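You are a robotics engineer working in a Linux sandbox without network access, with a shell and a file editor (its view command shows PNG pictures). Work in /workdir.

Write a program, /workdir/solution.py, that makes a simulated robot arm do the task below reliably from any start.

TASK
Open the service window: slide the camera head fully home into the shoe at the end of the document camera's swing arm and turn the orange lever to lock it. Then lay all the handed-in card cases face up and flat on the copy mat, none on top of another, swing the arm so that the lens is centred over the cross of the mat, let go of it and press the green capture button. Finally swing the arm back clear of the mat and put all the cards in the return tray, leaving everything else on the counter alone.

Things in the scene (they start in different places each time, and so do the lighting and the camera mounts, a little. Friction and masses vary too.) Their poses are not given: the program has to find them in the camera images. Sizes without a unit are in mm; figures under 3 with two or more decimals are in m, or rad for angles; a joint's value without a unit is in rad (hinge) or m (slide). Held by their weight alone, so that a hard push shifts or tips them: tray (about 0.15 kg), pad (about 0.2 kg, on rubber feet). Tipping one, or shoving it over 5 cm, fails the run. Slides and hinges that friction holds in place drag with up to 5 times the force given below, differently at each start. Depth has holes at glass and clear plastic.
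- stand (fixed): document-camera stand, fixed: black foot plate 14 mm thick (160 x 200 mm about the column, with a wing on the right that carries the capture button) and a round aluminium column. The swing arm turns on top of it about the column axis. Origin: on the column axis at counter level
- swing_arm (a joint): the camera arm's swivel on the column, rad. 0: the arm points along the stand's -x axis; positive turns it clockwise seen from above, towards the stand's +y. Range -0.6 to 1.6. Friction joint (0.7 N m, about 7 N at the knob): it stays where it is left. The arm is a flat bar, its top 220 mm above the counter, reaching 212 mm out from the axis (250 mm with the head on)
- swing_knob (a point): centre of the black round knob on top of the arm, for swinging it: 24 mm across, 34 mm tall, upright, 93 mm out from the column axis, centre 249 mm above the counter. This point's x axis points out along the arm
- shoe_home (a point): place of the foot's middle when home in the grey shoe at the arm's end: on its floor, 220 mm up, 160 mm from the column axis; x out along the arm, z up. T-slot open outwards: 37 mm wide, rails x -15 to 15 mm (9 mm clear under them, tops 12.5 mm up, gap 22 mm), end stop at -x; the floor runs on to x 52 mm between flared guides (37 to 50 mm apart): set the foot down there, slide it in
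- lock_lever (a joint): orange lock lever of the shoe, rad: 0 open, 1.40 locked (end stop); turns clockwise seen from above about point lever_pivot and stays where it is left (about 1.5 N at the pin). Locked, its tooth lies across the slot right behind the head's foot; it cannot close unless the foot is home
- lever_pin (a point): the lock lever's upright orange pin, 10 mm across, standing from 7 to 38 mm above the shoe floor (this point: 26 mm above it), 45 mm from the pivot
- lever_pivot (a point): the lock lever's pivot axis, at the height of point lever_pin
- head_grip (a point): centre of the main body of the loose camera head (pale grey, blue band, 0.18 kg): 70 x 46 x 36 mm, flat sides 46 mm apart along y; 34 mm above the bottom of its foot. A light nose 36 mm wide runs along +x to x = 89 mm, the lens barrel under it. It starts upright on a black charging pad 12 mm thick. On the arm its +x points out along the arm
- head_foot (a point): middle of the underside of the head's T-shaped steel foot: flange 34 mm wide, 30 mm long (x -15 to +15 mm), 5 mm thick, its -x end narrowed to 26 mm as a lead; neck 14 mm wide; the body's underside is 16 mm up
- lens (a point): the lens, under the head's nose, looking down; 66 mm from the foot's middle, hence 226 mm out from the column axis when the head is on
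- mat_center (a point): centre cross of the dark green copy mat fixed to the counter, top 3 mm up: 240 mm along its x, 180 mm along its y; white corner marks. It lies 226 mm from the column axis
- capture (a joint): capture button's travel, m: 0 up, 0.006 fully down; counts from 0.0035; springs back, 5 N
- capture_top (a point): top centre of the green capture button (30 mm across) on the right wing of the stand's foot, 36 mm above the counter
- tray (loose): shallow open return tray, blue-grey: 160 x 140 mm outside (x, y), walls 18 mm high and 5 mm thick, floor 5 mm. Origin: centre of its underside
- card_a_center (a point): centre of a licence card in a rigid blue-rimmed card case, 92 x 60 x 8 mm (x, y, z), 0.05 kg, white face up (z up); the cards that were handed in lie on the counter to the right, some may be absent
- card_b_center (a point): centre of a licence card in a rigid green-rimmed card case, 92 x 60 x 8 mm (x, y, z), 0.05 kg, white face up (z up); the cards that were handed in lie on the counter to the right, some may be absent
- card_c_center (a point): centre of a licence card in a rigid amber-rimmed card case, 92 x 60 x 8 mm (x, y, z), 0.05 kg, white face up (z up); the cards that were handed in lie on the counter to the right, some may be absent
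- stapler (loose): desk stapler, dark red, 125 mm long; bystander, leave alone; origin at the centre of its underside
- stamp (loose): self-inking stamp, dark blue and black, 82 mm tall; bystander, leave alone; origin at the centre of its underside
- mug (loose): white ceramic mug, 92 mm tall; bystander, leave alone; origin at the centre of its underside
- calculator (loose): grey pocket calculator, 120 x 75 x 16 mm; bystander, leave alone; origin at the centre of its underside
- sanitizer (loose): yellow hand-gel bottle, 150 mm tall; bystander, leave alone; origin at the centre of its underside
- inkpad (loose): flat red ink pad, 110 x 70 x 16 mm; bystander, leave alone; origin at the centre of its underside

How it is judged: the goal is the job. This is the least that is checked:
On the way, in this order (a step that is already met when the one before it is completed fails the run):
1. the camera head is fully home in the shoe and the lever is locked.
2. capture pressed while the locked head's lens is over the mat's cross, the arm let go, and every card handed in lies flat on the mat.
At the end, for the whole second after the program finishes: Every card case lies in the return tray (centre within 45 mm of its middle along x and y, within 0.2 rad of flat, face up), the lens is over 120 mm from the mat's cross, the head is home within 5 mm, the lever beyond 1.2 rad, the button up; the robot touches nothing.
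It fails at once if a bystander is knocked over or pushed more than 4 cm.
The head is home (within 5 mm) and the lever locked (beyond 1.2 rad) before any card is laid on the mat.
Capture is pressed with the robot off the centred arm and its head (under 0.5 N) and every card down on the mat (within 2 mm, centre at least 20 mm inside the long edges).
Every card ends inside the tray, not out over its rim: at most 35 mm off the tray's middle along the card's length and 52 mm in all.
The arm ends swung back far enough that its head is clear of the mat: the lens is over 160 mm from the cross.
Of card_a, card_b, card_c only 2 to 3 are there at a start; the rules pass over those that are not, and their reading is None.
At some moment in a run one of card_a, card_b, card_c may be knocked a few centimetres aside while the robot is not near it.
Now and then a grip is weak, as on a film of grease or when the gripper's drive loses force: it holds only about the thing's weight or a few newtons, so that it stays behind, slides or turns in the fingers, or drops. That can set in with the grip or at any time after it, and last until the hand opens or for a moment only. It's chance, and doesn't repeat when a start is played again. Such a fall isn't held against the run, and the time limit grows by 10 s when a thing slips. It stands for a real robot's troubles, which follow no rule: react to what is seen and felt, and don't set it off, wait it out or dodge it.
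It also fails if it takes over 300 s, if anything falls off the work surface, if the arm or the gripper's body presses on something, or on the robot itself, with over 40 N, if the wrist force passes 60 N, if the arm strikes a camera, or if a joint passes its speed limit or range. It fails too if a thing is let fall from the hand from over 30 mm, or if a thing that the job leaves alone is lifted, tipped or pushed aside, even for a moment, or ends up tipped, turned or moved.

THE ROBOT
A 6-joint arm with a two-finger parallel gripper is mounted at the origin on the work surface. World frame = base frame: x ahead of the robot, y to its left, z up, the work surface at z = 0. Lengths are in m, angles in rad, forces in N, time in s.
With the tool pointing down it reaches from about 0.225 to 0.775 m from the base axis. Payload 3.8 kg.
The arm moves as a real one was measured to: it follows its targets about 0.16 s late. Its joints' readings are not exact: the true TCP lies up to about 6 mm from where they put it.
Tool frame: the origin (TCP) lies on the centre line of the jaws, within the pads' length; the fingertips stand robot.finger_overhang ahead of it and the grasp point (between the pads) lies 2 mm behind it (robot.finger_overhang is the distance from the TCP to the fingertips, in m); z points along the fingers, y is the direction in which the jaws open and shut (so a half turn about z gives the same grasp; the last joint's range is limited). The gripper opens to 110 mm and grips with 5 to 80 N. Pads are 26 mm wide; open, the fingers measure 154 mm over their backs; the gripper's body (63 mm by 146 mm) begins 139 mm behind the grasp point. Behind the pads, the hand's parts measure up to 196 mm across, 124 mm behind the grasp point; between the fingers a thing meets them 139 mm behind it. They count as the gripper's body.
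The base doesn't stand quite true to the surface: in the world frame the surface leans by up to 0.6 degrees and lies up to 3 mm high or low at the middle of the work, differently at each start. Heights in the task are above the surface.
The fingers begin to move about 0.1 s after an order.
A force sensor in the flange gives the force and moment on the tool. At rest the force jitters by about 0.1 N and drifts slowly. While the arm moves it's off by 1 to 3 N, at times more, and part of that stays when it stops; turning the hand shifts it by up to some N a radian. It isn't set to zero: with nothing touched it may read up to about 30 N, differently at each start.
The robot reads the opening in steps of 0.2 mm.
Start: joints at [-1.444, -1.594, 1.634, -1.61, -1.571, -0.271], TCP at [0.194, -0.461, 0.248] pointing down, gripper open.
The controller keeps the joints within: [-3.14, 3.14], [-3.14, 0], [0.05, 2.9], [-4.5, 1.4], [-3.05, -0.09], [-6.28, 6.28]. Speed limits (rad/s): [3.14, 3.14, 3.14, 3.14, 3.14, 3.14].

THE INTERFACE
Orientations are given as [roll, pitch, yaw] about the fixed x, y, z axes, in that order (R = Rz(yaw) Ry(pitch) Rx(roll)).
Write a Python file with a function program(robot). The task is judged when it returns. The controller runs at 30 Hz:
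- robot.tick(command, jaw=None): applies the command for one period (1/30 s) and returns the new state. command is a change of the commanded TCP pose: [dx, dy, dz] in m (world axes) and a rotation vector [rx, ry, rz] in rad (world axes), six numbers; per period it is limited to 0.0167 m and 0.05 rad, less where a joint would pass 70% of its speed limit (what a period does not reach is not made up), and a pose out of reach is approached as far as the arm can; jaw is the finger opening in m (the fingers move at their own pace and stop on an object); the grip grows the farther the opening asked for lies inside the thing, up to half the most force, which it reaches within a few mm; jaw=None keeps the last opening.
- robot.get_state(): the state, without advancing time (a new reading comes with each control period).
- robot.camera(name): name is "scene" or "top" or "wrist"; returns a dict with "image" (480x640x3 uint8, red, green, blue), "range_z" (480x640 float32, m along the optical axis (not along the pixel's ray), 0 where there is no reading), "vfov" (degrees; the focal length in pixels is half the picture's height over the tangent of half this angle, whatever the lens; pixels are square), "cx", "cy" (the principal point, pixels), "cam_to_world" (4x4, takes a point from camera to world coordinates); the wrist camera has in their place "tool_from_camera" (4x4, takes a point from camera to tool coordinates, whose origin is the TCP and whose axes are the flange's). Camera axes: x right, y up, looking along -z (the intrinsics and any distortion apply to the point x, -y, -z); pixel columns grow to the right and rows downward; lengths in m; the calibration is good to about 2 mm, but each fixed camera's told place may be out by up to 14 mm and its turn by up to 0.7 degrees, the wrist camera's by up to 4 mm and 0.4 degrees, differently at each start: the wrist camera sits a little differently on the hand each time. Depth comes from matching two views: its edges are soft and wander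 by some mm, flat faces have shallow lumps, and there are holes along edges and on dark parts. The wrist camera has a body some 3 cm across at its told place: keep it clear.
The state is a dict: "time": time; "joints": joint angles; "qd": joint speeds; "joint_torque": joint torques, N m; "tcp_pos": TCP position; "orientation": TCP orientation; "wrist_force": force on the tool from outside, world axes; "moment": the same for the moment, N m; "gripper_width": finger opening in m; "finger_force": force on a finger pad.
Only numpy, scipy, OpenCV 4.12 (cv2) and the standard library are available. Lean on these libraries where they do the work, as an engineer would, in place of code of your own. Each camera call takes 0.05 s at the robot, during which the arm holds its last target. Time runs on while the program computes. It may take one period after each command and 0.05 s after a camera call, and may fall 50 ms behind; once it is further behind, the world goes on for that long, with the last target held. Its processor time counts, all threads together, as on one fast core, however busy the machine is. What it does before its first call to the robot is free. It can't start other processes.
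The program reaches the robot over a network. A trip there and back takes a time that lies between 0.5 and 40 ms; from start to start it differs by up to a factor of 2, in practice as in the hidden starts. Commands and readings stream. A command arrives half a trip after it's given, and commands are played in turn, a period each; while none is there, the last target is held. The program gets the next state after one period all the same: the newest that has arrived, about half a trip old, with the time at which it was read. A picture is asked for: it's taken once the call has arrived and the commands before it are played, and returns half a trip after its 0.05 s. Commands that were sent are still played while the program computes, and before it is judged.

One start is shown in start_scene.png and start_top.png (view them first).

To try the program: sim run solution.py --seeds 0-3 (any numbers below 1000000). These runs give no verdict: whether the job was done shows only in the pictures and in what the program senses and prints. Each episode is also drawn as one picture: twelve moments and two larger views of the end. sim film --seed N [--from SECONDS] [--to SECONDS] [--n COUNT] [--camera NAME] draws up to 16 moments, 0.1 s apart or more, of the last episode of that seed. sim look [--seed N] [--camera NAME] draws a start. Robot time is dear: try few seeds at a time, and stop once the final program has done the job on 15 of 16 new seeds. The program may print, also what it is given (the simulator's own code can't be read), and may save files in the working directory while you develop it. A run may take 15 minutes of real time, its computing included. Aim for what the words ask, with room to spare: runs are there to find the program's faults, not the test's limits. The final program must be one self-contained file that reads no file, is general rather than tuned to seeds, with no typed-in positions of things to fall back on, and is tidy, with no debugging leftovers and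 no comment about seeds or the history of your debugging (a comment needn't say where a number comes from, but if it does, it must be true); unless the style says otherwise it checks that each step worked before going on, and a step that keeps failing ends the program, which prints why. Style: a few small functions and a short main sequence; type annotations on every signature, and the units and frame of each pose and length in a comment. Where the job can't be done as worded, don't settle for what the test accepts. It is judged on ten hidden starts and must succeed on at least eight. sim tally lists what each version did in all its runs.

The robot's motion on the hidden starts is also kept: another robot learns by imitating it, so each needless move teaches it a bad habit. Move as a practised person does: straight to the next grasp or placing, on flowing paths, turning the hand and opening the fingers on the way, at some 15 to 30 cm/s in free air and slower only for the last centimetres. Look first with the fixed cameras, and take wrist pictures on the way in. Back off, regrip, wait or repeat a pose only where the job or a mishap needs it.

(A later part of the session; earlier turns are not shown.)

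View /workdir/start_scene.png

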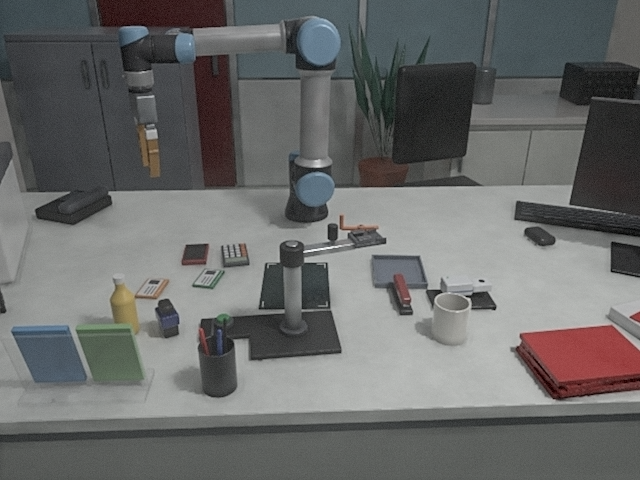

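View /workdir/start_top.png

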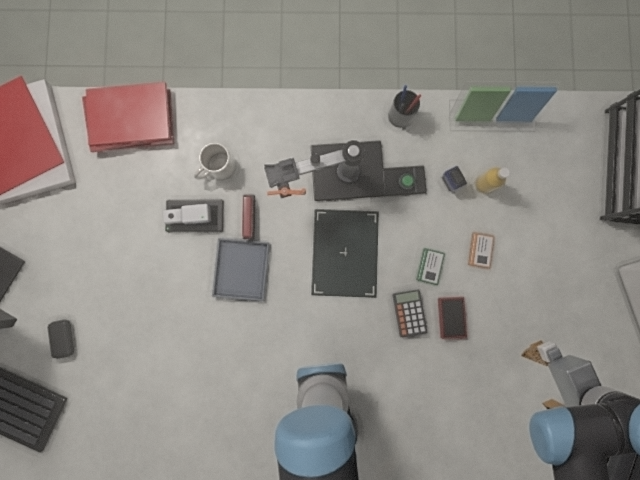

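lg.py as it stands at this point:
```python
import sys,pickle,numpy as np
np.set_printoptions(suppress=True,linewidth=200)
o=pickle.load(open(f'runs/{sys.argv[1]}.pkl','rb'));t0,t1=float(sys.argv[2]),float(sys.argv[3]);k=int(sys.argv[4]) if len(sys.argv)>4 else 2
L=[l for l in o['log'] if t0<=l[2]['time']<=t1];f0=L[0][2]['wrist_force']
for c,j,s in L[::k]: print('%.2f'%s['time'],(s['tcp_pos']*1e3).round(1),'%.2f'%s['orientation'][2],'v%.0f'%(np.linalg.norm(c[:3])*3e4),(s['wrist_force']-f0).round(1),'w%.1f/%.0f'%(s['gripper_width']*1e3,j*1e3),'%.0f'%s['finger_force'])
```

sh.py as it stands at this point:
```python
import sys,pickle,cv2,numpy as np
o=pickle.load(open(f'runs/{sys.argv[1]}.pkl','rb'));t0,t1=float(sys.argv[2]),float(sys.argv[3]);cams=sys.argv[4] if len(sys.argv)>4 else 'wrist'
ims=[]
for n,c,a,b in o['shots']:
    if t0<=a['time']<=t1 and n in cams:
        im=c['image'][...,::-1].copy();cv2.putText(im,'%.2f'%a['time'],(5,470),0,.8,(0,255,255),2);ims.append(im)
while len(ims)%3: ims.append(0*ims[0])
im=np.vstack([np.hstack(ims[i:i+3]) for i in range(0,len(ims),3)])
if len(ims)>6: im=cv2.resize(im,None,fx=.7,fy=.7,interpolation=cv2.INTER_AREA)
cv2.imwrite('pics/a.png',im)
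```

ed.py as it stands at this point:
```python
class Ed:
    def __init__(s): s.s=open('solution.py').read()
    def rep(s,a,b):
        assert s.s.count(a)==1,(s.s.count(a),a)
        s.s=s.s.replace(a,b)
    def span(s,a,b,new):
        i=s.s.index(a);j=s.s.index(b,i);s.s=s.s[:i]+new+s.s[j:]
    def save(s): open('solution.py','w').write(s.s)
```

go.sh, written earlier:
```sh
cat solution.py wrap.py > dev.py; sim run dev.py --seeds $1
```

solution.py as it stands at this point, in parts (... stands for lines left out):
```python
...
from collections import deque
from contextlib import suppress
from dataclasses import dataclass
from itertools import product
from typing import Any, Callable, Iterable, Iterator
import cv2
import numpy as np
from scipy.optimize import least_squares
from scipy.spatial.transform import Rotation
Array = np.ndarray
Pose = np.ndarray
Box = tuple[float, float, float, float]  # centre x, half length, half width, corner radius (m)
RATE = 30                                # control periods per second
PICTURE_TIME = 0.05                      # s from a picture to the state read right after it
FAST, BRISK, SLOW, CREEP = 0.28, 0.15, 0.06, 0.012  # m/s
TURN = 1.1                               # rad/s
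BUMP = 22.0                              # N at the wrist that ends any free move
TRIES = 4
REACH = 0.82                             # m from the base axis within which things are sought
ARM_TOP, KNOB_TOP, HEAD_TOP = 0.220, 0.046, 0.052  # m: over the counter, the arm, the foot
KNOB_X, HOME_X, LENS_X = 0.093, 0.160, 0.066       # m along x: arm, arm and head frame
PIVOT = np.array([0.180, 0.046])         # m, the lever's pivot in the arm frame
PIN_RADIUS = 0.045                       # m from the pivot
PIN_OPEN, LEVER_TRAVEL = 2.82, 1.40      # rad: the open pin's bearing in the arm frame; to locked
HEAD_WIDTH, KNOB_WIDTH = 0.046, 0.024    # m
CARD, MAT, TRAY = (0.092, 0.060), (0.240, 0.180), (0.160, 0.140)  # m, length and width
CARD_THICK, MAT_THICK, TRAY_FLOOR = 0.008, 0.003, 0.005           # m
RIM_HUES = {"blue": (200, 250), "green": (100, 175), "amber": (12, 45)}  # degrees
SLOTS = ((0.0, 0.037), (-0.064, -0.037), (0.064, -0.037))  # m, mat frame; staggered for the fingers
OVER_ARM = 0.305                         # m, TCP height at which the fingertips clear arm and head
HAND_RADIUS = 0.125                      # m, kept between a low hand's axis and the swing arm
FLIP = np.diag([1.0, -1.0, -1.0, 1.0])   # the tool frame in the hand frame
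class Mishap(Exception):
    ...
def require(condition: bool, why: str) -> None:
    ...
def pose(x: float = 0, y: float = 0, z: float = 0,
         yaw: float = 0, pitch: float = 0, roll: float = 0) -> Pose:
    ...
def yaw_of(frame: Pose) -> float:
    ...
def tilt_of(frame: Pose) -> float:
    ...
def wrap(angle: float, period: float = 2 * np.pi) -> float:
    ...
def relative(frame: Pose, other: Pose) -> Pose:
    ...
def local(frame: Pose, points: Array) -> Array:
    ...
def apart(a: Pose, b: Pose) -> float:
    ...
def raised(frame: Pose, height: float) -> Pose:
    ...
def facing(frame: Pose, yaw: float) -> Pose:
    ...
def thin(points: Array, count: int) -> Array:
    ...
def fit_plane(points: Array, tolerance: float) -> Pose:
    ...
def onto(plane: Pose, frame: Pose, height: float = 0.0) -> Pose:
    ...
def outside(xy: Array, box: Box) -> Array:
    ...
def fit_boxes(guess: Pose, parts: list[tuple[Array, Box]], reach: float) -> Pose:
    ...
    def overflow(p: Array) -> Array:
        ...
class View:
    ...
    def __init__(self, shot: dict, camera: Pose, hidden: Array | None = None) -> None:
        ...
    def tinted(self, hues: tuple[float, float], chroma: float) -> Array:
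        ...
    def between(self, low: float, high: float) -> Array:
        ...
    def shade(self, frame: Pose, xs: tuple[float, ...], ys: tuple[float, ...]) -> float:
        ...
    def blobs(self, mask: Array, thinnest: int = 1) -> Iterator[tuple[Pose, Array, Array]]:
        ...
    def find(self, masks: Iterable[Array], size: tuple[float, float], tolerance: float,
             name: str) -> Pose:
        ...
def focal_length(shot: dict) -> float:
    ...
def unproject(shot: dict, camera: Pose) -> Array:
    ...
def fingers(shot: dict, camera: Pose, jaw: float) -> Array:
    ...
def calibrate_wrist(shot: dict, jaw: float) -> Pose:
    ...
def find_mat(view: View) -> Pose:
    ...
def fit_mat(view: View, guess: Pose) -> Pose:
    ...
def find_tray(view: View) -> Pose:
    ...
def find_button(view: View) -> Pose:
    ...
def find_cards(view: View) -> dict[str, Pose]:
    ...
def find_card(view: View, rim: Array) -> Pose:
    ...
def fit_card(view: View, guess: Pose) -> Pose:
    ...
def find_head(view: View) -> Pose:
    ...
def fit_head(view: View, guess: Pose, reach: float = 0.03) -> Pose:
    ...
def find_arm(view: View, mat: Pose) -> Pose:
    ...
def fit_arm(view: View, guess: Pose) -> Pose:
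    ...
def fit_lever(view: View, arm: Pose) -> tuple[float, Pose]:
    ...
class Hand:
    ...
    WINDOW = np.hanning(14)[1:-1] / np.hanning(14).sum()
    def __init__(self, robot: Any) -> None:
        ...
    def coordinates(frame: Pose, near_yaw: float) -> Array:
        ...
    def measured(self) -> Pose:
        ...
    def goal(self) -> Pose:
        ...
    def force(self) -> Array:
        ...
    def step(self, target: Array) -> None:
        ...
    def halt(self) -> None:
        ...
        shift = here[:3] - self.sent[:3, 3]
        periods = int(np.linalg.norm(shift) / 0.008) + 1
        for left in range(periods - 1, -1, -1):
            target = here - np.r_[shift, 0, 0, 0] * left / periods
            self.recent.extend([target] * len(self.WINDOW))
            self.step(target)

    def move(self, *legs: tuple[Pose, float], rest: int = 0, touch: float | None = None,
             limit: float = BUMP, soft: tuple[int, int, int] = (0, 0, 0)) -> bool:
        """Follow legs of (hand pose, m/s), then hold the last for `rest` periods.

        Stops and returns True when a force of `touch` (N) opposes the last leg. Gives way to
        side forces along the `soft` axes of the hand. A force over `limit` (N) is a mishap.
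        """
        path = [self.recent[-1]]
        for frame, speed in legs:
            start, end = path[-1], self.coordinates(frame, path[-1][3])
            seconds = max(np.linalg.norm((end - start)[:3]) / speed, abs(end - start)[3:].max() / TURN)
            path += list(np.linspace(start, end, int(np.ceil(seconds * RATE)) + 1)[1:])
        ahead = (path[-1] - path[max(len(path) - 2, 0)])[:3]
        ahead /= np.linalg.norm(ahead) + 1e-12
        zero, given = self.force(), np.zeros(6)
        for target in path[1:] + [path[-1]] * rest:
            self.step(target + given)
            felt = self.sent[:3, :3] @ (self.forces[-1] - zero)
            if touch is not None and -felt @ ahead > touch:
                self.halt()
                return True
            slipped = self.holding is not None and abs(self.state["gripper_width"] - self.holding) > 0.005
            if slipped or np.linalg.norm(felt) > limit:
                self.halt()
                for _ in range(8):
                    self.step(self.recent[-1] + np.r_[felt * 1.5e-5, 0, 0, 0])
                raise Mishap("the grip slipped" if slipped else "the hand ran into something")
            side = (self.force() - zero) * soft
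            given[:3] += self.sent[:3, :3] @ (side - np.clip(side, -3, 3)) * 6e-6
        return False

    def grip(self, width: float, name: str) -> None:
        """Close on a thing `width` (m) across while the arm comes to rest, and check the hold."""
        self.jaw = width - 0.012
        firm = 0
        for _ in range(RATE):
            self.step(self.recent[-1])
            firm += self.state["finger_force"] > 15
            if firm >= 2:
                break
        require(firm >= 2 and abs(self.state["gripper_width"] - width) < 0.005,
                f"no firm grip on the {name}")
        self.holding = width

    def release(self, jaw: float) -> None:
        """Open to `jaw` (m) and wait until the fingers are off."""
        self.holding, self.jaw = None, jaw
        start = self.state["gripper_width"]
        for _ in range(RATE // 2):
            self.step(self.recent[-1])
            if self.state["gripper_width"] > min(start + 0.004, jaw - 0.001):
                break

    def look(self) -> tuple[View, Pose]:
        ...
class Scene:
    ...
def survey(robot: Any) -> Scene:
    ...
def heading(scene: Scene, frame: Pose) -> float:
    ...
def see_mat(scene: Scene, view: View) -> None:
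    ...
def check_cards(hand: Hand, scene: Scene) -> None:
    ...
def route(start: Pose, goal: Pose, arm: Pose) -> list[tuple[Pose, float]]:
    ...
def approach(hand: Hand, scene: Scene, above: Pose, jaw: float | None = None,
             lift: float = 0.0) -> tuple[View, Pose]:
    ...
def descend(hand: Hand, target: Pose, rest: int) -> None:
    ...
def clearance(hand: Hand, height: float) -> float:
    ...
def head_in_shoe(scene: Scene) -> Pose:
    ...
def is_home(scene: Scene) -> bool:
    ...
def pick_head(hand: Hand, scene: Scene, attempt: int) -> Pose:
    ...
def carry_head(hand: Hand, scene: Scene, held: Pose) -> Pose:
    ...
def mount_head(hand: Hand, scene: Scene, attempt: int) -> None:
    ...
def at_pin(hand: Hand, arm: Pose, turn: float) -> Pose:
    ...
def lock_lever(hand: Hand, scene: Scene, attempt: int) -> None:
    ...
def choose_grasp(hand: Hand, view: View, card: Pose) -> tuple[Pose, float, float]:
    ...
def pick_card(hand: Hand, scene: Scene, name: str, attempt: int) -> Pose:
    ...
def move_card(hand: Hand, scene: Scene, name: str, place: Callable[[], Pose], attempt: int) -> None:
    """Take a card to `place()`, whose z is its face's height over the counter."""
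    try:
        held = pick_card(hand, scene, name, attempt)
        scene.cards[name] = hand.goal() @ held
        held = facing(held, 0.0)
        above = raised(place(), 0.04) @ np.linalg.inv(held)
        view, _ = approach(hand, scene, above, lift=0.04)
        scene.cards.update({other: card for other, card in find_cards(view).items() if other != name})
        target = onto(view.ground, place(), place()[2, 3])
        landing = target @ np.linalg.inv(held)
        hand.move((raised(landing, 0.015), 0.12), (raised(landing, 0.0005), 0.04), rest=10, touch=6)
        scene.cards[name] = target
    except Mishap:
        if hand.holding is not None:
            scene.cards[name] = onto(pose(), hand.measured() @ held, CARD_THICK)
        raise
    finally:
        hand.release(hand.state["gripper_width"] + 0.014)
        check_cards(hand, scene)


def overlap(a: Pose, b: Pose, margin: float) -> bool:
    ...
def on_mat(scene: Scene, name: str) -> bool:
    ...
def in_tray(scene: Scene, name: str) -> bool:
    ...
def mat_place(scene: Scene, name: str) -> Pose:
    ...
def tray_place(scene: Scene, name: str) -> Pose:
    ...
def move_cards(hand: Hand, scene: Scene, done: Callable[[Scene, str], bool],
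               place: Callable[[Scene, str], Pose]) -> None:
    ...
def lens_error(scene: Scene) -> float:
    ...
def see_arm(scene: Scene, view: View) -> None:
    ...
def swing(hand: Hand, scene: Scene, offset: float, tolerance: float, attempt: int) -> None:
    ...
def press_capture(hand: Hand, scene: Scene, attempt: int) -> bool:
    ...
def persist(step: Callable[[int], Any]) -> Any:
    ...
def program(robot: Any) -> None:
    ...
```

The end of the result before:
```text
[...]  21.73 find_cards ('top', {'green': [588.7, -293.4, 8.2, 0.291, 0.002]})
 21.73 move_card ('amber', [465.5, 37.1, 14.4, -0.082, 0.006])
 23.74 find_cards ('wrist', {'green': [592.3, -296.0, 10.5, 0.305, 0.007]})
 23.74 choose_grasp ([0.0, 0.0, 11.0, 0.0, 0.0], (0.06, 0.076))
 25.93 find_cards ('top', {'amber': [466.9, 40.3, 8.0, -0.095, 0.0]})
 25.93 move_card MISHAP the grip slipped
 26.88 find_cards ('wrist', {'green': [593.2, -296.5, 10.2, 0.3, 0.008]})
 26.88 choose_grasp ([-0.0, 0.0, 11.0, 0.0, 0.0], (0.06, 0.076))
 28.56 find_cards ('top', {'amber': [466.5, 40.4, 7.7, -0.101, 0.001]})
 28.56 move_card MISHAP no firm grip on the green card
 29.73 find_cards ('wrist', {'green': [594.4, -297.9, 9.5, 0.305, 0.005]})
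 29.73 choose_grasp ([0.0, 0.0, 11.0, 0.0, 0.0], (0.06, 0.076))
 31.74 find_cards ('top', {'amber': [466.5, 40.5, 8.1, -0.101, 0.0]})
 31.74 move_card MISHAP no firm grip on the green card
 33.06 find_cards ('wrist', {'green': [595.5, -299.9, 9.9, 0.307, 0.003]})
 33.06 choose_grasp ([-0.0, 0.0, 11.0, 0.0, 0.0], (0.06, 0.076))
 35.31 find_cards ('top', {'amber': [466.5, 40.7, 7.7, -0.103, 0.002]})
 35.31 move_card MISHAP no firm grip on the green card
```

```bash
cd /workdir; python3 lg.py 0.4226 18.2 19.4 2;echo; python3 lg.py 0.4226 20.8 22 2; echo; python3 lg.py 0.4226 24.4 26 2; echo;  python3 lg.py 0.4226 27.4 28.6 2;  python3 sh.py 0.4226 15 27
```

View /workdir/pics/a.png

```text
18.20 [ 459.6 -289.2   41.4] 0.33 v54 [0. 0. 0.] w76.0/76 0
18.27 [ 459.1 -289.7   36.4] 0.33 v49 [0.8 1.  0.6] w76.0/76 0
18.33 [ 458.9 -289.9   32.3] 0.34 v36 [1.3 0.6 1.5] w76.0/76 0
18.40 [ 458.8 -290.    28.6] 0.34 v19 [1.1 1.4 1.3] w76.0/76 0
18.47 [ 458.8 -290.    25.6] 0.34 v6 [1.2 1.2 0.8] w76.0/48 0
18.53 [ 458.7 -290.    23.4] 0.34 v0 [0.9 1.3 1.8] w76.0/48 0
18.60 [ 458.7 -290.    22.2] 0.34 v0 [0.5 1.5 1.3] w69.2/48 0
18.67 [ 458.7 -290.1   21.7] 0.34 v0 [-0.2  2.2  6.9] w57.1/48 40
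18.73 [ 458.9 -290.3   21.7] 0.34 v1 [-0.4  2.8  8.6] w57.1/48 40
18.80 [ 458.9 -290.3   21.6] 0.34 v16 [-0.6  2.6  8.6] w57.1/48 40
18.87 [ 458.9 -290.3   21.7] 0.34 v52 [0.7 1.6 5.2] w57.1/48 40
18.93 [ 458.7 -290.1   22.1] 0.34 v98 [ 1.   1.5 -0.4] w56.9/48 40
19.00 [ 458.6 -290.    24. ] 0.34 v132 [ 0.5  0.4 -0.6] w56.9/48 40
19.07 [ 458.6 -289.9   28.3] 0.34 v137 [-0.   0.9 -0.8] w56.9/48 40
19.13 [ 458.7 -289.7   34.8] 0.34 v141 [ 0.4  0.3 -0.4] w56.9/48 40
19.20 [ 458.8 -288.6   42.5] 0.34 v189 [0.3 0.3 1.2] w56.9/48 40
19.27 [ 458.9 -284.8   49.9] 0.33 v245 [-0.4 -0.5  0.2] w56.9/48 40
19.33 [ 459.2 -276.9   55.7] 0.32 v271 [-0.2 -1.4 -0.4] w56.9/48 40
19.40 [ 459.5 -264.8   59.8] 0.30 v273 [ 0.6 -1.2 -0.6] w56.9/48 40

20.82 [465.6  36.7  68.6] -0.08 v91 [0. 0. 0.] w56.9/48 40
20.88 [465.6  37.   64.3] -0.08 v95 [ 0.4  0.  -0.2] w56.9/48 40
20.95 [465.6  37.1  59.2] -0.08 v84 [0.1 0.1 0.2] w56.9/48 40
21.02 [465.6  37.1  53.5] -0.08 v63 [ 0.2  0.6 -0.2] w56.9/48 40
21.08 [465.5  37.1  47.8] -0.08 v47 [ 0.9 -0.5 -0.4] w56.9/48 40
21.15 [465.4  37.1  42.8] -0.08 v40 [ 1.   0.6 -0.3] w56.9/48 40
21.22 [465.3  37.1  38.8] -0.08 v38 [ 1.5 -0.1  0.3] w56.9/48 40
21.28 [465.3  37.1  35.4] -0.08 v31 [ 0.4  1.5 -0.3] w56.9/48 40
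21.35 [465.4  37.1  32.6] -0.08 v20 [0.5 0.1 0.2] w56.9/48 40
21.42 [465.4  37.1  30.2] -0.08 v8 [ 0.7  0.9 -0.1] w56.9/48 40
21.48 [465.3  37.1  28.3] -0.08 v2 [ 0.2  0.5 -0.7] w56.9/48 40
21.55 [465.3  37.1  27. ] -0.08 v0 [-0.   0.9 -0.8] w56.9/71 40
21.62 [465.5  37.2  26.6] -0.08 v0 [-0.7  0.8  7.2] w57.7/71 20
21.77 [465.4  37.1  26. ] -0.08 v1 [ 0.9  0.9 -0.1] w70.2/71 0
21.83 [465.4  37.1  25.9] -0.08 v15 [ 0.7  0.8 -0.1] w70.7/71 0
21.90 [465.4  37.1  26. ] -0.08 v47 [ 0.6  0.7 -0.2] w70.8/71 0
21.97 [465.3  37.1  26.6] -0.08 v88 [ 0.3  0.8 -0.5] w70.8/71 0

24.41 [ 593.7 -295.    44.4] 0.30 v60 [0. 0. 0.] w76.0/76 0
24.48 [ 592.9 -295.6   38.7] 0.30 v53 [-0.3  0.1  0.1] w76.0/76 0
24.54 [ 592.6 -295.8   33.9] 0.30 v39 [0.3 0.3 0.6] w76.0/76 0
24.61 [ 592.4 -296.    29.8] 0.30 v21 [1.2 0.5 0.5] w76.0/76 0
24.68 [ 592.4 -296.    26.5] 0.30 v7 [0.1 0.6 0.3] w76.0/48 0
24.74 [ 592.3 -296.    24.1] 0.30 v1 [-0.5 -0.2 -0. ] w76.0/48 0
24.81 [ 592.2 -296.    22.7] 0.30 v0 [-0.1  0.7  0. ] w69.2/48 0
24.88 [ 592.3 -296.1   22.2] 0.30 v0 [-0.4  0.8  4.9] w56.9/48 40
24.94 [ 592.5 -296.2   22.2] 0.30 v1 [-0.6  1.   5.7] w56.9/48 40
25.01 [ 592.5 -296.2   22.1] 0.30 v16 [-1.   1.   6.5] w56.9/48 40
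25.07 [ 592.5 -296.2   22. ] 0.30 v52 [ 0.8 -0.   0.9] w57.4/48 9
25.14 [ 592.3 -296.1   22.4] 0.30 v98 [ 0.4 -0.1 -0.6] w59.5/48 2
25.21 [ 592.2 -296.    24.4] 0.30 v132 [ 0.6 -0.  -0.7] w59.4/48 1
25.27 [ 592.2 -295.9   28.7] 0.30 v137 [ 0.6 -0.3 -0.4] w55.4/48 0
25.34 [ 592.1 -295.8   35.2] 0.30 v209 [-0.2 -0.2 -1. ] w49.9/48 0
25.41 [ 591.8 -295.2   42.2] 0.30 v209 [0.3 1.5 2.3] w48.5/48 0
25.48 [ 592.1 -295.3   42.9] 0.30 v0 [0.8 0.6 2.3] w48.0/48 0
25.54 [ 591.9 -295.5   38.1] 0.30 v0 [ 0.8 -0.1 -0.9] w48.0/48 0
25.61 [ 591.9 -295.6   34.5] 0.30 v0 [ 1.1 -0.1 -0.7] w48.0/48 0
25.68 [ 591.9 -295.7   32.9] 0.30 v0 [0.5 0.3 0.2] w48.0/48 0
25.74 [ 592.  -295.8   32.2] 0.30 v0 [0.7 0.5 0.8] w48.0/62 0
25.81 [ 592.1 -295.9   32. ] 0.30 v0 [0.5 0.2 0.8] w48.5/62 0
25.96 [ 592.2 -295.9   31.8] 0.30 v1 [0.3 0.1 0.7] w61.4/62 0

27.41 [ 602.3 -293.    97.6] 0.30 v146 [0. 0. 0.] w76.0/76 0
27.48 [ 600.9 -293.6   88.3] 0.30 v146 [-0.7  1.1  0.1] w76.0/76 0
27.54 [ 599.4 -294.2   78.8] 0.30 v137 [ 0.8  0.3 -0.5] w76.0/76 0
27.61 [ 597.8 -294.8   69.2] 0.30 v116 [0.3 0.3 0.1] w76.0/76 0
27.68 [ 596.3 -295.3   60. ] 0.30 v90 [-0.5  0.4 -1.5] w76.0/76 0
27.74 [ 595.1 -295.8   51.6] 0.30 v69 [-0.3 -0.1 -0.7] w76.0/76 0
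27.81 [ 594.1 -296.1   44.4] 0.30 v60 [ 0.4  0.4 -0.2] w76.0/76 0
27.88 [ 593.6 -296.3   38.5] 0.30 v53 [-0.4 -0.5 -0.5] w76.0/76 0
27.94 [ 593.3 -296.4   33.6] 0.30 v39 [-0.5 -0.7 -0.6] w76.0/76 0
28.01 [ 593.2 -296.4   29.5] 0.30 v21 [ 0.1  0.2 -0.8] w76.0/76 0
28.07 [ 593.1 -296.4   26.2] 0.30 v7 [0.2 0.1 0.1] w76.0/48 0
28.14 [ 593.1 -296.4   23.8] 0.30 v1 [ 0.5  0.8 -1.2] w76.0/48 0
28.21 [ 593.1 -296.4   22.4] 0.30 v0 [-0.1  0.6 -0.9] w69.2/48 0
28.27 [ 593.1 -296.5   21.8] 0.30 v0 [-0.7  0.6  3. ] w54.3/48 40
28.34 [ 593.2 -296.6   21.8] 0.30 v0 [-0.8  1.   4.3] w53.4/68 40
28.41 [ 593.3 -296.6   21.7] 0.30 v0 [-0.7  0.8  4.7] w53.4/68 40
28.48 [ 593.3 -296.6   21.7] 0.30 v0 [-0.1 -0.3  2. ] w59.8/68 1
```

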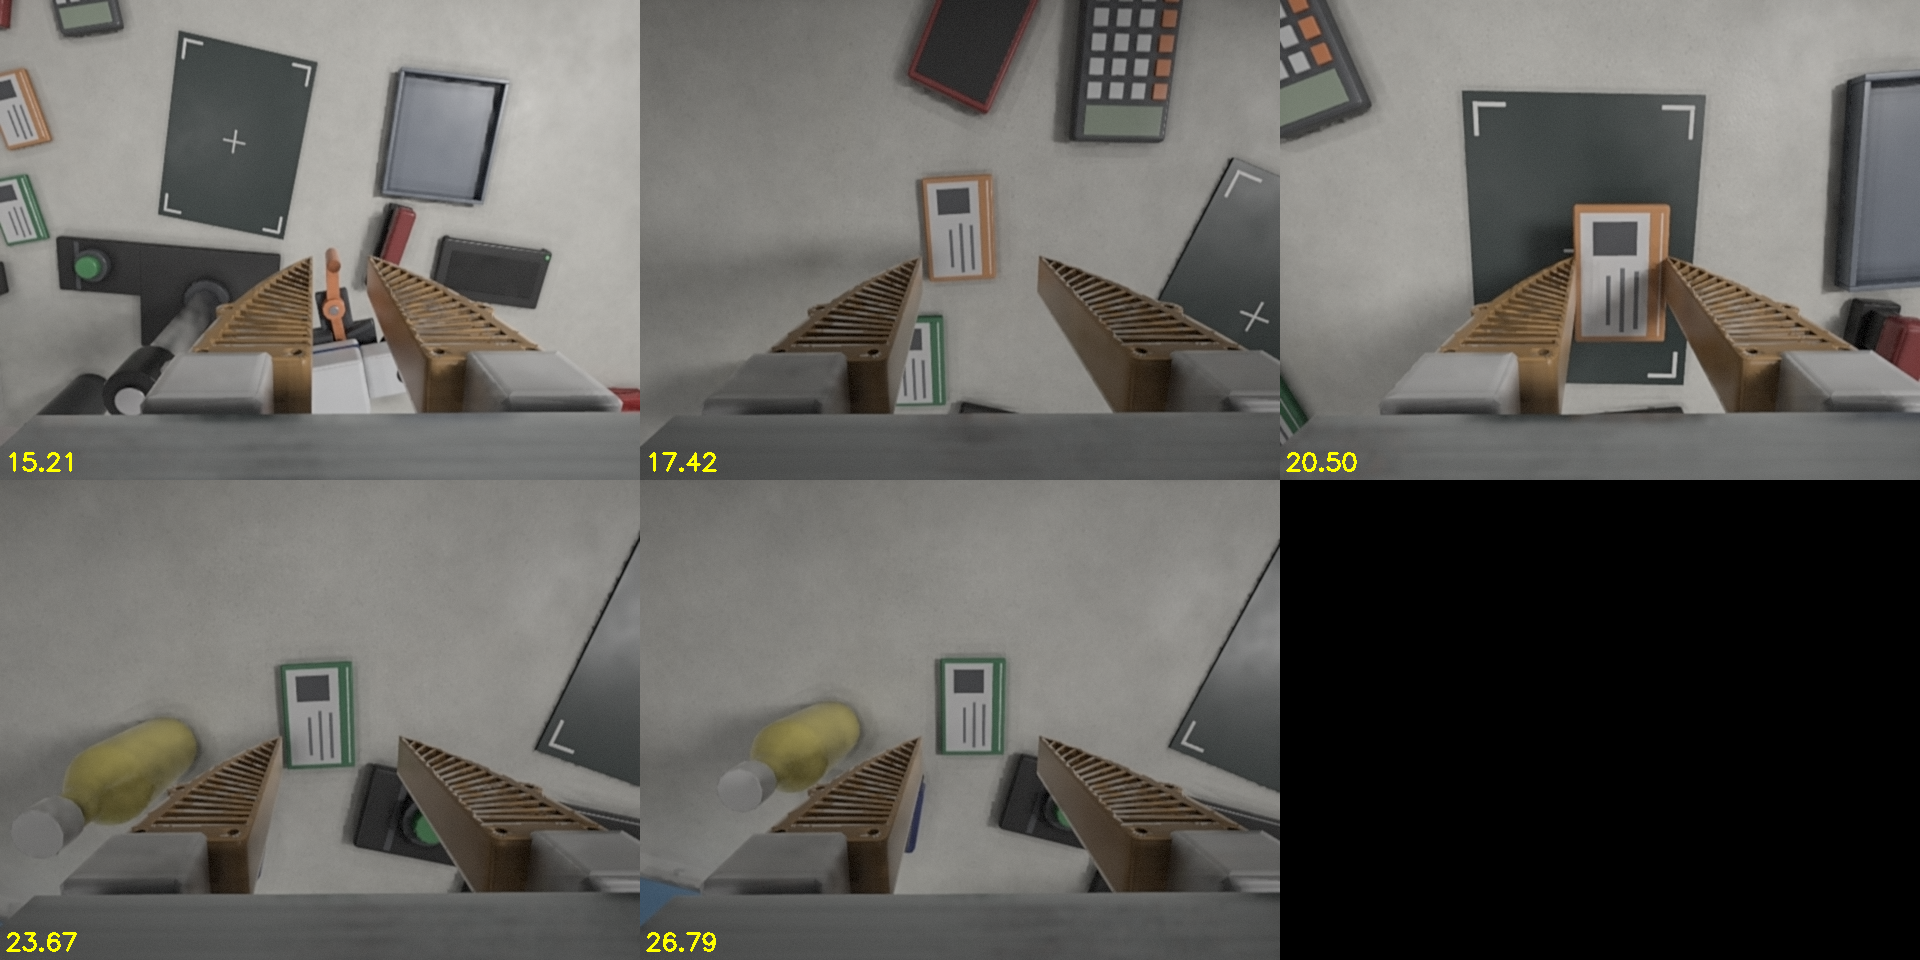

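```bash
cd /workdir; python3 lg.py 0.4226 31.3 31.7 2; python3 lg.py 0.4226 34.9 35.3 2; python3 - <<'E'
from ed import *
e=Ed()
e.span('    def move(self','    def release','''    def move(self, *legs: tuple[Pose, float], rest: int = 0, touch: float | None = None,
             limit: float = BUMP, soft: tuple[int, int, int] = (0, 0, 0), firm: bool = False) -> bool:
        """Follow legs of (hand pose, m/s), then hold the last for `rest` periods.

        Stops and returns True when a force of `touch` (N) opposes the last leg. Gives way to side
        forces along the `soft` axes of the hand. It is a mishap if the force passes `limit` (N),
        if what is held is lost, or if a grip that has to be `firm` weakens.
        """
        path = [self.recent[-1]]
        for frame, speed in legs:
            start, end = path[-1], self.coordinates(frame, path[-1][3])
            seconds = max(np.linalg.norm((end - start)[:3]) / speed, abs(end - start)[3:].max() / TURN)
            path += list(np.linspace(start, end, int(np.ceil(seconds * RATE)) + 1)[1:])
        ahead = (path[-1] - path[max(len(path) - 2, 0)])[:3]
        ahead /= np.linalg.norm(ahead) + 1e-12
        zero, given = self.force(), np.zeros(6)
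        for target in path[1:] + [path[-1]] * rest:
            self.step(target + given)
            felt = self.sent[:3, :3] @ (self.forces[-1] - zero)
            if touch is not None and -felt @ ahead > touch:
                self.halt()
                return True
            if np.linalg.norm(felt) > limit:
                self.halt()
                for _ in range(8):
                    self.step(self.recent[-1] + np.r_[felt * 1.5e-5, 0, 0, 0])
                raise Mishap("the hand ran into something")
            require(not self.lost(), "the thing slipped out of the fingers")
            require(not firm or self.state["finger_force"] > FIRM, "the grip went weak")
            side = (self.force() - zero) * soft
            given[:3] += self.sent[:3, :3] @ (side - np.clip(side, -3, 3)) * 6e-6
        return False

    def lost(self) -> bool:
        """Whether the fingers have left the width of what they were gripping."""
        return self.holding is not None and abs(self.state["gripper_width"] - self.holding + 0.002) > 0.009

    def grip(self, width: float, name: str) -> None:
        """Close on a thing `width` (m) across while the arm comes to rest, and check the hold."""
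        self.holding, self.jaw = width, width - 0.018
        firm = 0
        for _ in range(RATE * 2 // 3):
            self.step(self.recent[-1])
            firm += self.state["finger_force"] > FIRM
            if firm >= 2:
                break
        require(firm >= 2 and not self.lost(), f"no firm grip on the {name}")

''')
e.rep('TRIES = 4\n','FIRM = 12.0                              # N on a pad below which a grip counts as weak\nTRIES = 4\n')
e.rep('''    try:
        held = pick_card(hand, scene, name, attempt)
        scene.cards[name] = hand.goal() @ held
        held = facing(held, 0.0)
''','''    held = None
    try:
        held = facing(pick_card(hand, scene, name, attempt), 0.0)
''')
e.rep('if hand.holding is not None:\n            scene','if held is not None:\n            scene')
e.rep('hand.release(hand.state["gripper_width"] + 0.014)','hand.release((hand.holding or CARD[1]) + 0.014)')
e.save()
E
sh go.sh 0; cat runs/*.txt
```

```text
31.30 [ 594.3 -297.9   23.8] 0.30 v2 [0. 0. 0.] w76.0/48 0
31.37 [ 594.3 -297.9   22.1] 0.30 v0 [-0.4 -0.6  0.3] w75.4/48 0
31.43 [ 594.3 -297.9   21.2] 0.30 v0 [-0.2  1.  -0.5] w59.5/48 1
31.50 [ 594.4 -298.    21. ] 0.30 v0 [-0.9  0.1  4.3] w54.0/48 40
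31.57 [ 594.5 -298.    20.9] 0.30 v0 [-1.  -0.   5.2] w54.0/68 40
31.63 [ 594.5 -298.    20.9] 0.30 v0 [-1.   0.   5.1] w54.6/68 27
34.92 [ 595.4 -299.9   22.5] 0.31 v0 [0. 0. 0.] w75.4/48 0
34.99 [ 595.4 -299.8   21.6] 0.31 v0 [-0.3  0.  -1.5] w59.5/48 2
35.06 [ 595.6 -299.9   21.4] 0.31 v0 [-1.   0.6  3.9] w53.7/48 40
35.12 [ 595.6 -300.    21.4] 0.31 v0 [-1.   0.6  4.2] w53.7/68 40
35.19 [ 595.6 -300.    21.3] 0.31 v0 [-0.1 -0.   1.5] w56.8/68 12
seed 0: ran (61.83 s, 0.23 s of it while the program computed)
  peaks (forces smoothed over 0.04 s; joint_speed as a share of its limit): {'wrist_N': 22.3, 'joint_speed': 0.4}
  printed:
    Trying again: the arm did not swing to its place
    Done: the cards are copied and in the tray.
    KEY 0.4226 [' 15.39 lock_lever 1.38', ' 34.41 swing MISHAP the arm did not swin', ' 37.77 swing lens off 1.9 mm', ' 46.82 swing lens off -5.7 mm'] [' 10.92 mount_head [-1.2, 0.3, 0.3, -0.004, 0.008]', ' 34.41 swing MISHAP the arm did not swing to its place']
seed 0 drawn, picture: /workdir/pics/film_25_0.png
1 run
  0.14 find_cards ('top', {'green': [591.8, -294.7, 8.3, 0.262, 0.001], 'amber': [457.6, -287.1, 8.4, 0.283, 0.001]})
  0.19 find_button [655.6, -184.5, 34.0, -0.084, 0.001]
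  4.08 fit_head [597.9, 371.1, 17.6, 1.667, 0.021]
  7.49 fit_arm [686.8, -18.8, 223.0, 1.892, 0.015]
  7.49 fit_head [621.9, 202.6, 258.2, 1.878, 0.006]
  8.26 carry_head [-5.1, -0.6, -36.4, 0.0, 0.006]
 10.87 fit_arm [686.1, -19.1, 223.4, 1.886, 0.015]
 10.87 fit_head [636.7, 131.8, 224.7, 1.882, 0.017]
 10.87 fit_lever (-0.02, [686.1, -19.1, 223.4, 1.89, 0.015])
 10.92 fit_mat [462.0, 0.2, 0.1, -0.083, 0.015]
 10.92 mount_head [-1.2, 0.3, 0.3, -0.004, 0.008]
 15.39 fit_lever (1.38, [686.1, -19.1, 223.4, 1.894, 0.015])
 15.39 lock_lever 1.38
 17.61 find_cards ('wrist', {'amber': [459.0, -289.8, 10.0, 0.335, 0.002]})
 17.61 choose_grasp ([0.0, -0.0, 11.0, 0.0, 0.0], (0.06, 0.076))
 20.73 find_cards ('wrist', {})
 21.88 find_cards ('top', {'green': [587.4, -292.9, 7.9, 0.252, 0.001]})
 21.88 move_card ('amber', [465.0, 37.1, 14.4, -0.083, 0.006])
 23.88 find_cards ('wrist', {'green': [592.8, -295.6, 10.5, 0.297, 0.006]})
 23.88 choose_grasp ([-0.0, 0.0, 11.0, 0.0, 0.0], (0.06, 0.076))
 26.93 find_cards ('wrist', {})
 28.08 find_cards ('top', {'amber': [466.1, 40.4, 7.5, -0.097, 0.001]})
 28.08 move_card ('green', [395.1, -31.3, 13.8, -0.083, 0.005])
 30.40 fit_arm [685.3, -19.8, 223.3, 1.9, 0.003]
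 30.40 fit_head [635.1, 130.8, 224.0, 1.894, 0.005]
 34.41 fit_arm [685.4, -21.9, 224.2, 3.049, 0.006]
 34.41 fit_head [527.5, -6.3, 223.5, 3.037, 0.011]
 34.41 swing MISHAP the arm did not swing to its place
 34.95 fit_arm [685.8, -21.4, 223.8, 3.049, 0.006]
 34.95 fit_head [527.3, -6.5, 223.1, 3.027, 0.008]
 37.77 fit_arm [685.7, -21.3, 224.8, 3.071, 0.006]
 37.77 fit_head [527.3, -8.4, 224.0, 3.053, 0.012]
 37.77 swing lens off 1.9 mm
 39.46 find_cards ('top', {'amber': [465.5, 40.1, 7.4, -0.079, 0.001]})
 39.46 find_button [653.7, -182.7, 38.0, -0.083, 0.006]
 40.89 press_capture True
 42.80 fit_arm [685.7, -21.7, 223.6, 3.073, 0.005]
 42.80 fit_head [527.4, -9.4, 223.0, 3.055, 0.007]
 46.82 fit_arm [684.1, -20.3, 224.4, 1.923, 0.004]
 46.82 fit_head [629.5, 129.3, 225.3, 1.915, 0.002]
 46.82 swing lens off -5.7 mm
 49.03 find_cards ('wrist', {'green': [395.4, -31.5, 14.1, -0.074, 0.009], 'amber': [464.7, 36.1, 14.7, -0.072, 0.004]})
 49.03 choose_grasp ([0.0, -0.0, 11.0, -0.0, 0.0], (0.06, 0.076))
 52.02 find_cards ('wrist', {})
 53.16 find_cards ('top', {'green': [330.7, -18.3, 7.7, -0.055, 0.001]})
 53.16 move_card ('amber', [426.9, 278.7, 17.7, -0.01, 0.005])
 54.98 find_cards ('wrist', {'green': [328.2, -22.8, 14.0, -0.073, 0.055]})
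 54.98 choose_grasp ([0.0, -0.0, 11.0, -0.0, 0.0], (0.06, 0.076))
 58.06 find_cards ('wrist', {})
 59.21 find_cards ('top', {})
 59.21 move_card ('green', [426.9, 278.7, 25.7, -0.01, 0.006])
```

View /workdir/pics/film_25_0.png

```bash
cd /workdir; python3 sh.py 0.4226 26 59 wrist;  python3 lg.py 0.4226 30.8 34.5 4; echo; python3 lg.py 0.4226 39.8 41.4 2;python3 lg.py 0.4226 24.7 25.5 3
```

View /workdir/pics/a.png

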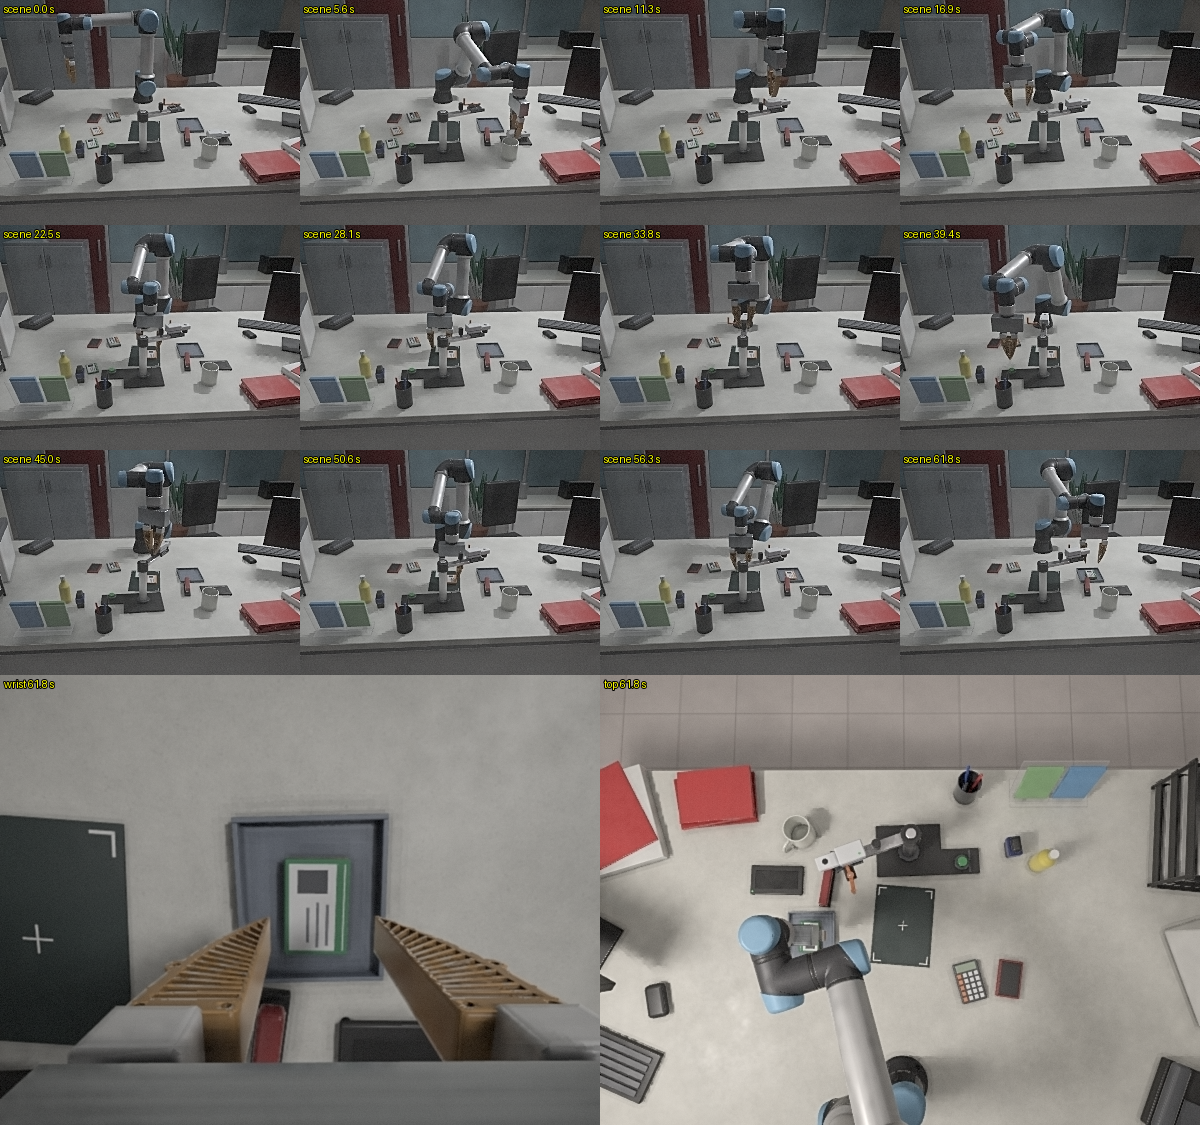

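```text
30.80 [656.   68.5 303.7] -1.25 v104 [0. 0. 0.] w46.1/46 0
30.93 [655.6  68.3 289.6] -1.24 v63 [-0.1 -0.3 -0.2] w46.1/46 0
31.07 [655.4  68.2 278.1] -1.24 v52 [-0.2 -0.4 -0.4] w46.1/46 0
31.20 [655.3  68.1 269.8] -1.24 v27 [ 0.4 -0.  -0.4] w46.1/46 0
31.33 [655.2  68.1 263.9] -1.24 v2 [ 0.3 -0.2  0. ] w45.4/6 0
31.47 [655.8  68.3 261.9] -1.24 v0 [2.3 1.7 6.8] w21.0/6 40
31.60 [655.8  68.3 261.8] -1.24 v15 [1.9 1.3 8.9] w21.0/6 40
31.73 [655.5  68.1 261.8] -1.23 v54 [10.9  3.9  7. ] w21.0/6 40
31.87 [652.   66.8 261.7] -1.19 v68 [9.7 5.2 6.7] w21.0/6 40
32.00 [645.3  63.9 261.7] -1.11 v68 [9.4 6.  6.5] w21.0/6 40
32.13 [637.6  59.7 261.7] -1.02 v68 [8.9 7.  7.3] w21.0/6 40
32.27 [630.1  54.7 261.6] -0.92 v68 [9.5 6.9 6.7] w21.0/6 40
32.40 [623.1  49.  261.6] -0.82 v68 [9.  8.6 7. ] w21.0/6 40
32.53 [616.7  42.6 261.6] -0.72 v68 [8.9 9.  7.3] w21.0/6 40
32.67 [611.   35.6 261.5] -0.63 v68 [7.8 8.9 7.3] w21.0/6 40
32.80 [605.9  28.1 261.4] -0.53 v68 [ 7.1 10.1  8.4] w21.0/6 40
32.93 [601.6  20.1 261.4] -0.43 v68 [ 5.8 10.   8.9] w21.0/6 40
33.07 [598.1  11.8 261.4] -0.33 v64 [ 4.9 11.8 10.2] w21.0/6 40
33.20 [595.4   3.3 261.3] -0.24 v43 [ 4.3 12.3 10.9] w21.0/6 40
33.33 [593.8  -4.  261.3] -0.16 v23 [ 3.8 11.8 11.2] w21.0/6 40
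33.47 [593.   -8.9 261.3] -0.11 v6 [ 3.1 11.9 11.4] w21.0/6 40
33.60 [592.7 -11.4 261.3] -0.08 v0 [ 4.5 11.  10.7] w21.0/6 40
33.73 [592.6 -12.2 261.3] -0.07 v0 [ 5.5 11.3  7.9] w21.6/40 18
33.87 [592.5 -13.5 260.4] -0.07 v14 [ 7.4  2.4 -0.2] w38.6/40 0
34.00 [592.4 -13.5 261. ] -0.07 v84 [ 7.9  2.  -0.4] w39.9/40 0
34.13 [592.4 -13.5 266.5] -0.07 v113 [ 7.1  1.7 -1.6] w39.9/40 0
34.27 [592.6 -13.6 278.6] -0.07 v75 [ 7.7  1.8 -1. ] w39.9/40 0
34.48 [592.7 -13.6 295.6] -0.07 v66 [7.4 2.5 0.1] w39.9/46 0

39.83 [ 664.  -183.2  105.3] -0.08 v143 [0. 0. 0.] w0.5/0 0
39.89 [ 662.2 -183.1   97.8] -0.08 v125 [ 0.7 -0.5  0.9] w0.5/0 0
39.96 [ 660.1 -183.    89.5] -0.08 v93 [-0.4  0.7 -0.2] w0.5/0 0
40.02 [ 657.9 -182.9   81.3] -0.08 v61 [-0.3  1.  -1.1] w0.5/0 0
40.09 [ 656.1 -182.8   74.1] -0.08 v41 [-0.6  0.1 -0.9] w0.5/0 0
40.16 [ 654.9 -182.8   68.5] -0.08 v33 [-0.3  0.5 -0.6] w0.5/0 0
40.23 [ 654.2 -182.7   64.4] -0.08 v28 [-0.3  0.2 -0.3] w0.5/0 0
40.29 [ 653.9 -182.7   61.3] -0.08 v23 [-0.2  1.  -0.4] w0.5/0 0
40.36 [ 653.9 -182.7   58.9] -0.08 v20 [ 0.5  0.6 -0.3] w0.5/0 0
40.42 [ 653.8 -182.7   56.9] -0.08 v19 [-0.2  0.8 -0.1] w0.5/0 0
40.49 [ 653.8 -182.7   55.4] -0.08 v18 [0.1 0.8 1.9] w0.5/0 1
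40.56 [ 653.8 -182.7   54.1] -0.08 v15 [-0.1  1.   2.8] w0.5/0 1
40.62 [ 653.8 -182.7   52.9] -0.08 v9 [-0.4  1.4  3.1] w0.5/0 2
40.69 [ 653.8 -182.7   51.8] -0.08 v4 [-0.8  0.9  4.5] w0.5/0 2
40.76 [ 653.9 -182.7   51. ] -0.08 v1 [-1.   1.3  4.4] w0.5/0 2
40.83 [ 653.9 -182.7   50.5] -0.08 v0 [-1.4  1.6  4.3] w0.5/0 2
40.89 [ 653.9 -182.7   50.2] -0.08 v0 [-1.9  2.   6.1] w0.5/0 3
40.96 [ 653.9 -182.8   50.2] -0.08 v5 [-2.1  1.7  7. ] w0.5/0 3
41.02 [ 653.9 -182.8   50.2] -0.08 v28 [-2.5  2.1  6.7] w0.5/46 3
41.09 [ 653.8 -182.7   50.3] -0.08 v79 [-1.9  1.1  4.9] w0.5/46 2
41.16 [ 653.9 -182.7   51.4] -0.08 v150 [ 0.6 -0.3  3.3] w7.3/46 2
41.23 [ 653.6 -182.4   54.6] -0.08 v218 [ 0.5 -0.9 -0.2] w29.5/46 0
41.29 [ 653.1 -181.5   60.9] -0.08 v260 [ 0.5 -0.3 -2. ] w41.9/46 0
41.36 [ 652.5 -179.9   71.2] -0.08 v275 [-0.3 -0.2 -2.4] w45.0/46 0
24.72 [ 592.9 -295.5   31.7] 0.30 v30 [0. 0. 0.] w76.0/76 0
24.82 [ 592.8 -295.6   26.5] 0.30 v7 [ 0.9  0.4 -0.3] w76.0/42 0
24.92 [ 592.7 -295.6   23.3] 0.30 v0 [1.2 0.4 0.1] w75.4/42 0
25.02 [ 592.7 -295.7   22.2] 0.30 v0 [0.9 0.6 5.3] w56.9/42 40
25.12 [ 592.9 -295.8   22.1] 0.30 v6 [0.2 0.6 6.6] w56.9/42 40
25.22 [ 592.9 -295.8   22.2] 0.30 v52 [1.4 0.2 4.1] w56.9/42 40
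25.32 [ 592.6 -295.6   23.2] 0.30 v118 [ 1.1  0.4 -0.9] w56.9/42 40
25.42 [ 592.5 -295.5   28.6] 0.30 v137 [ 1.5  1.1 -1.4] w56.9/42 40
```

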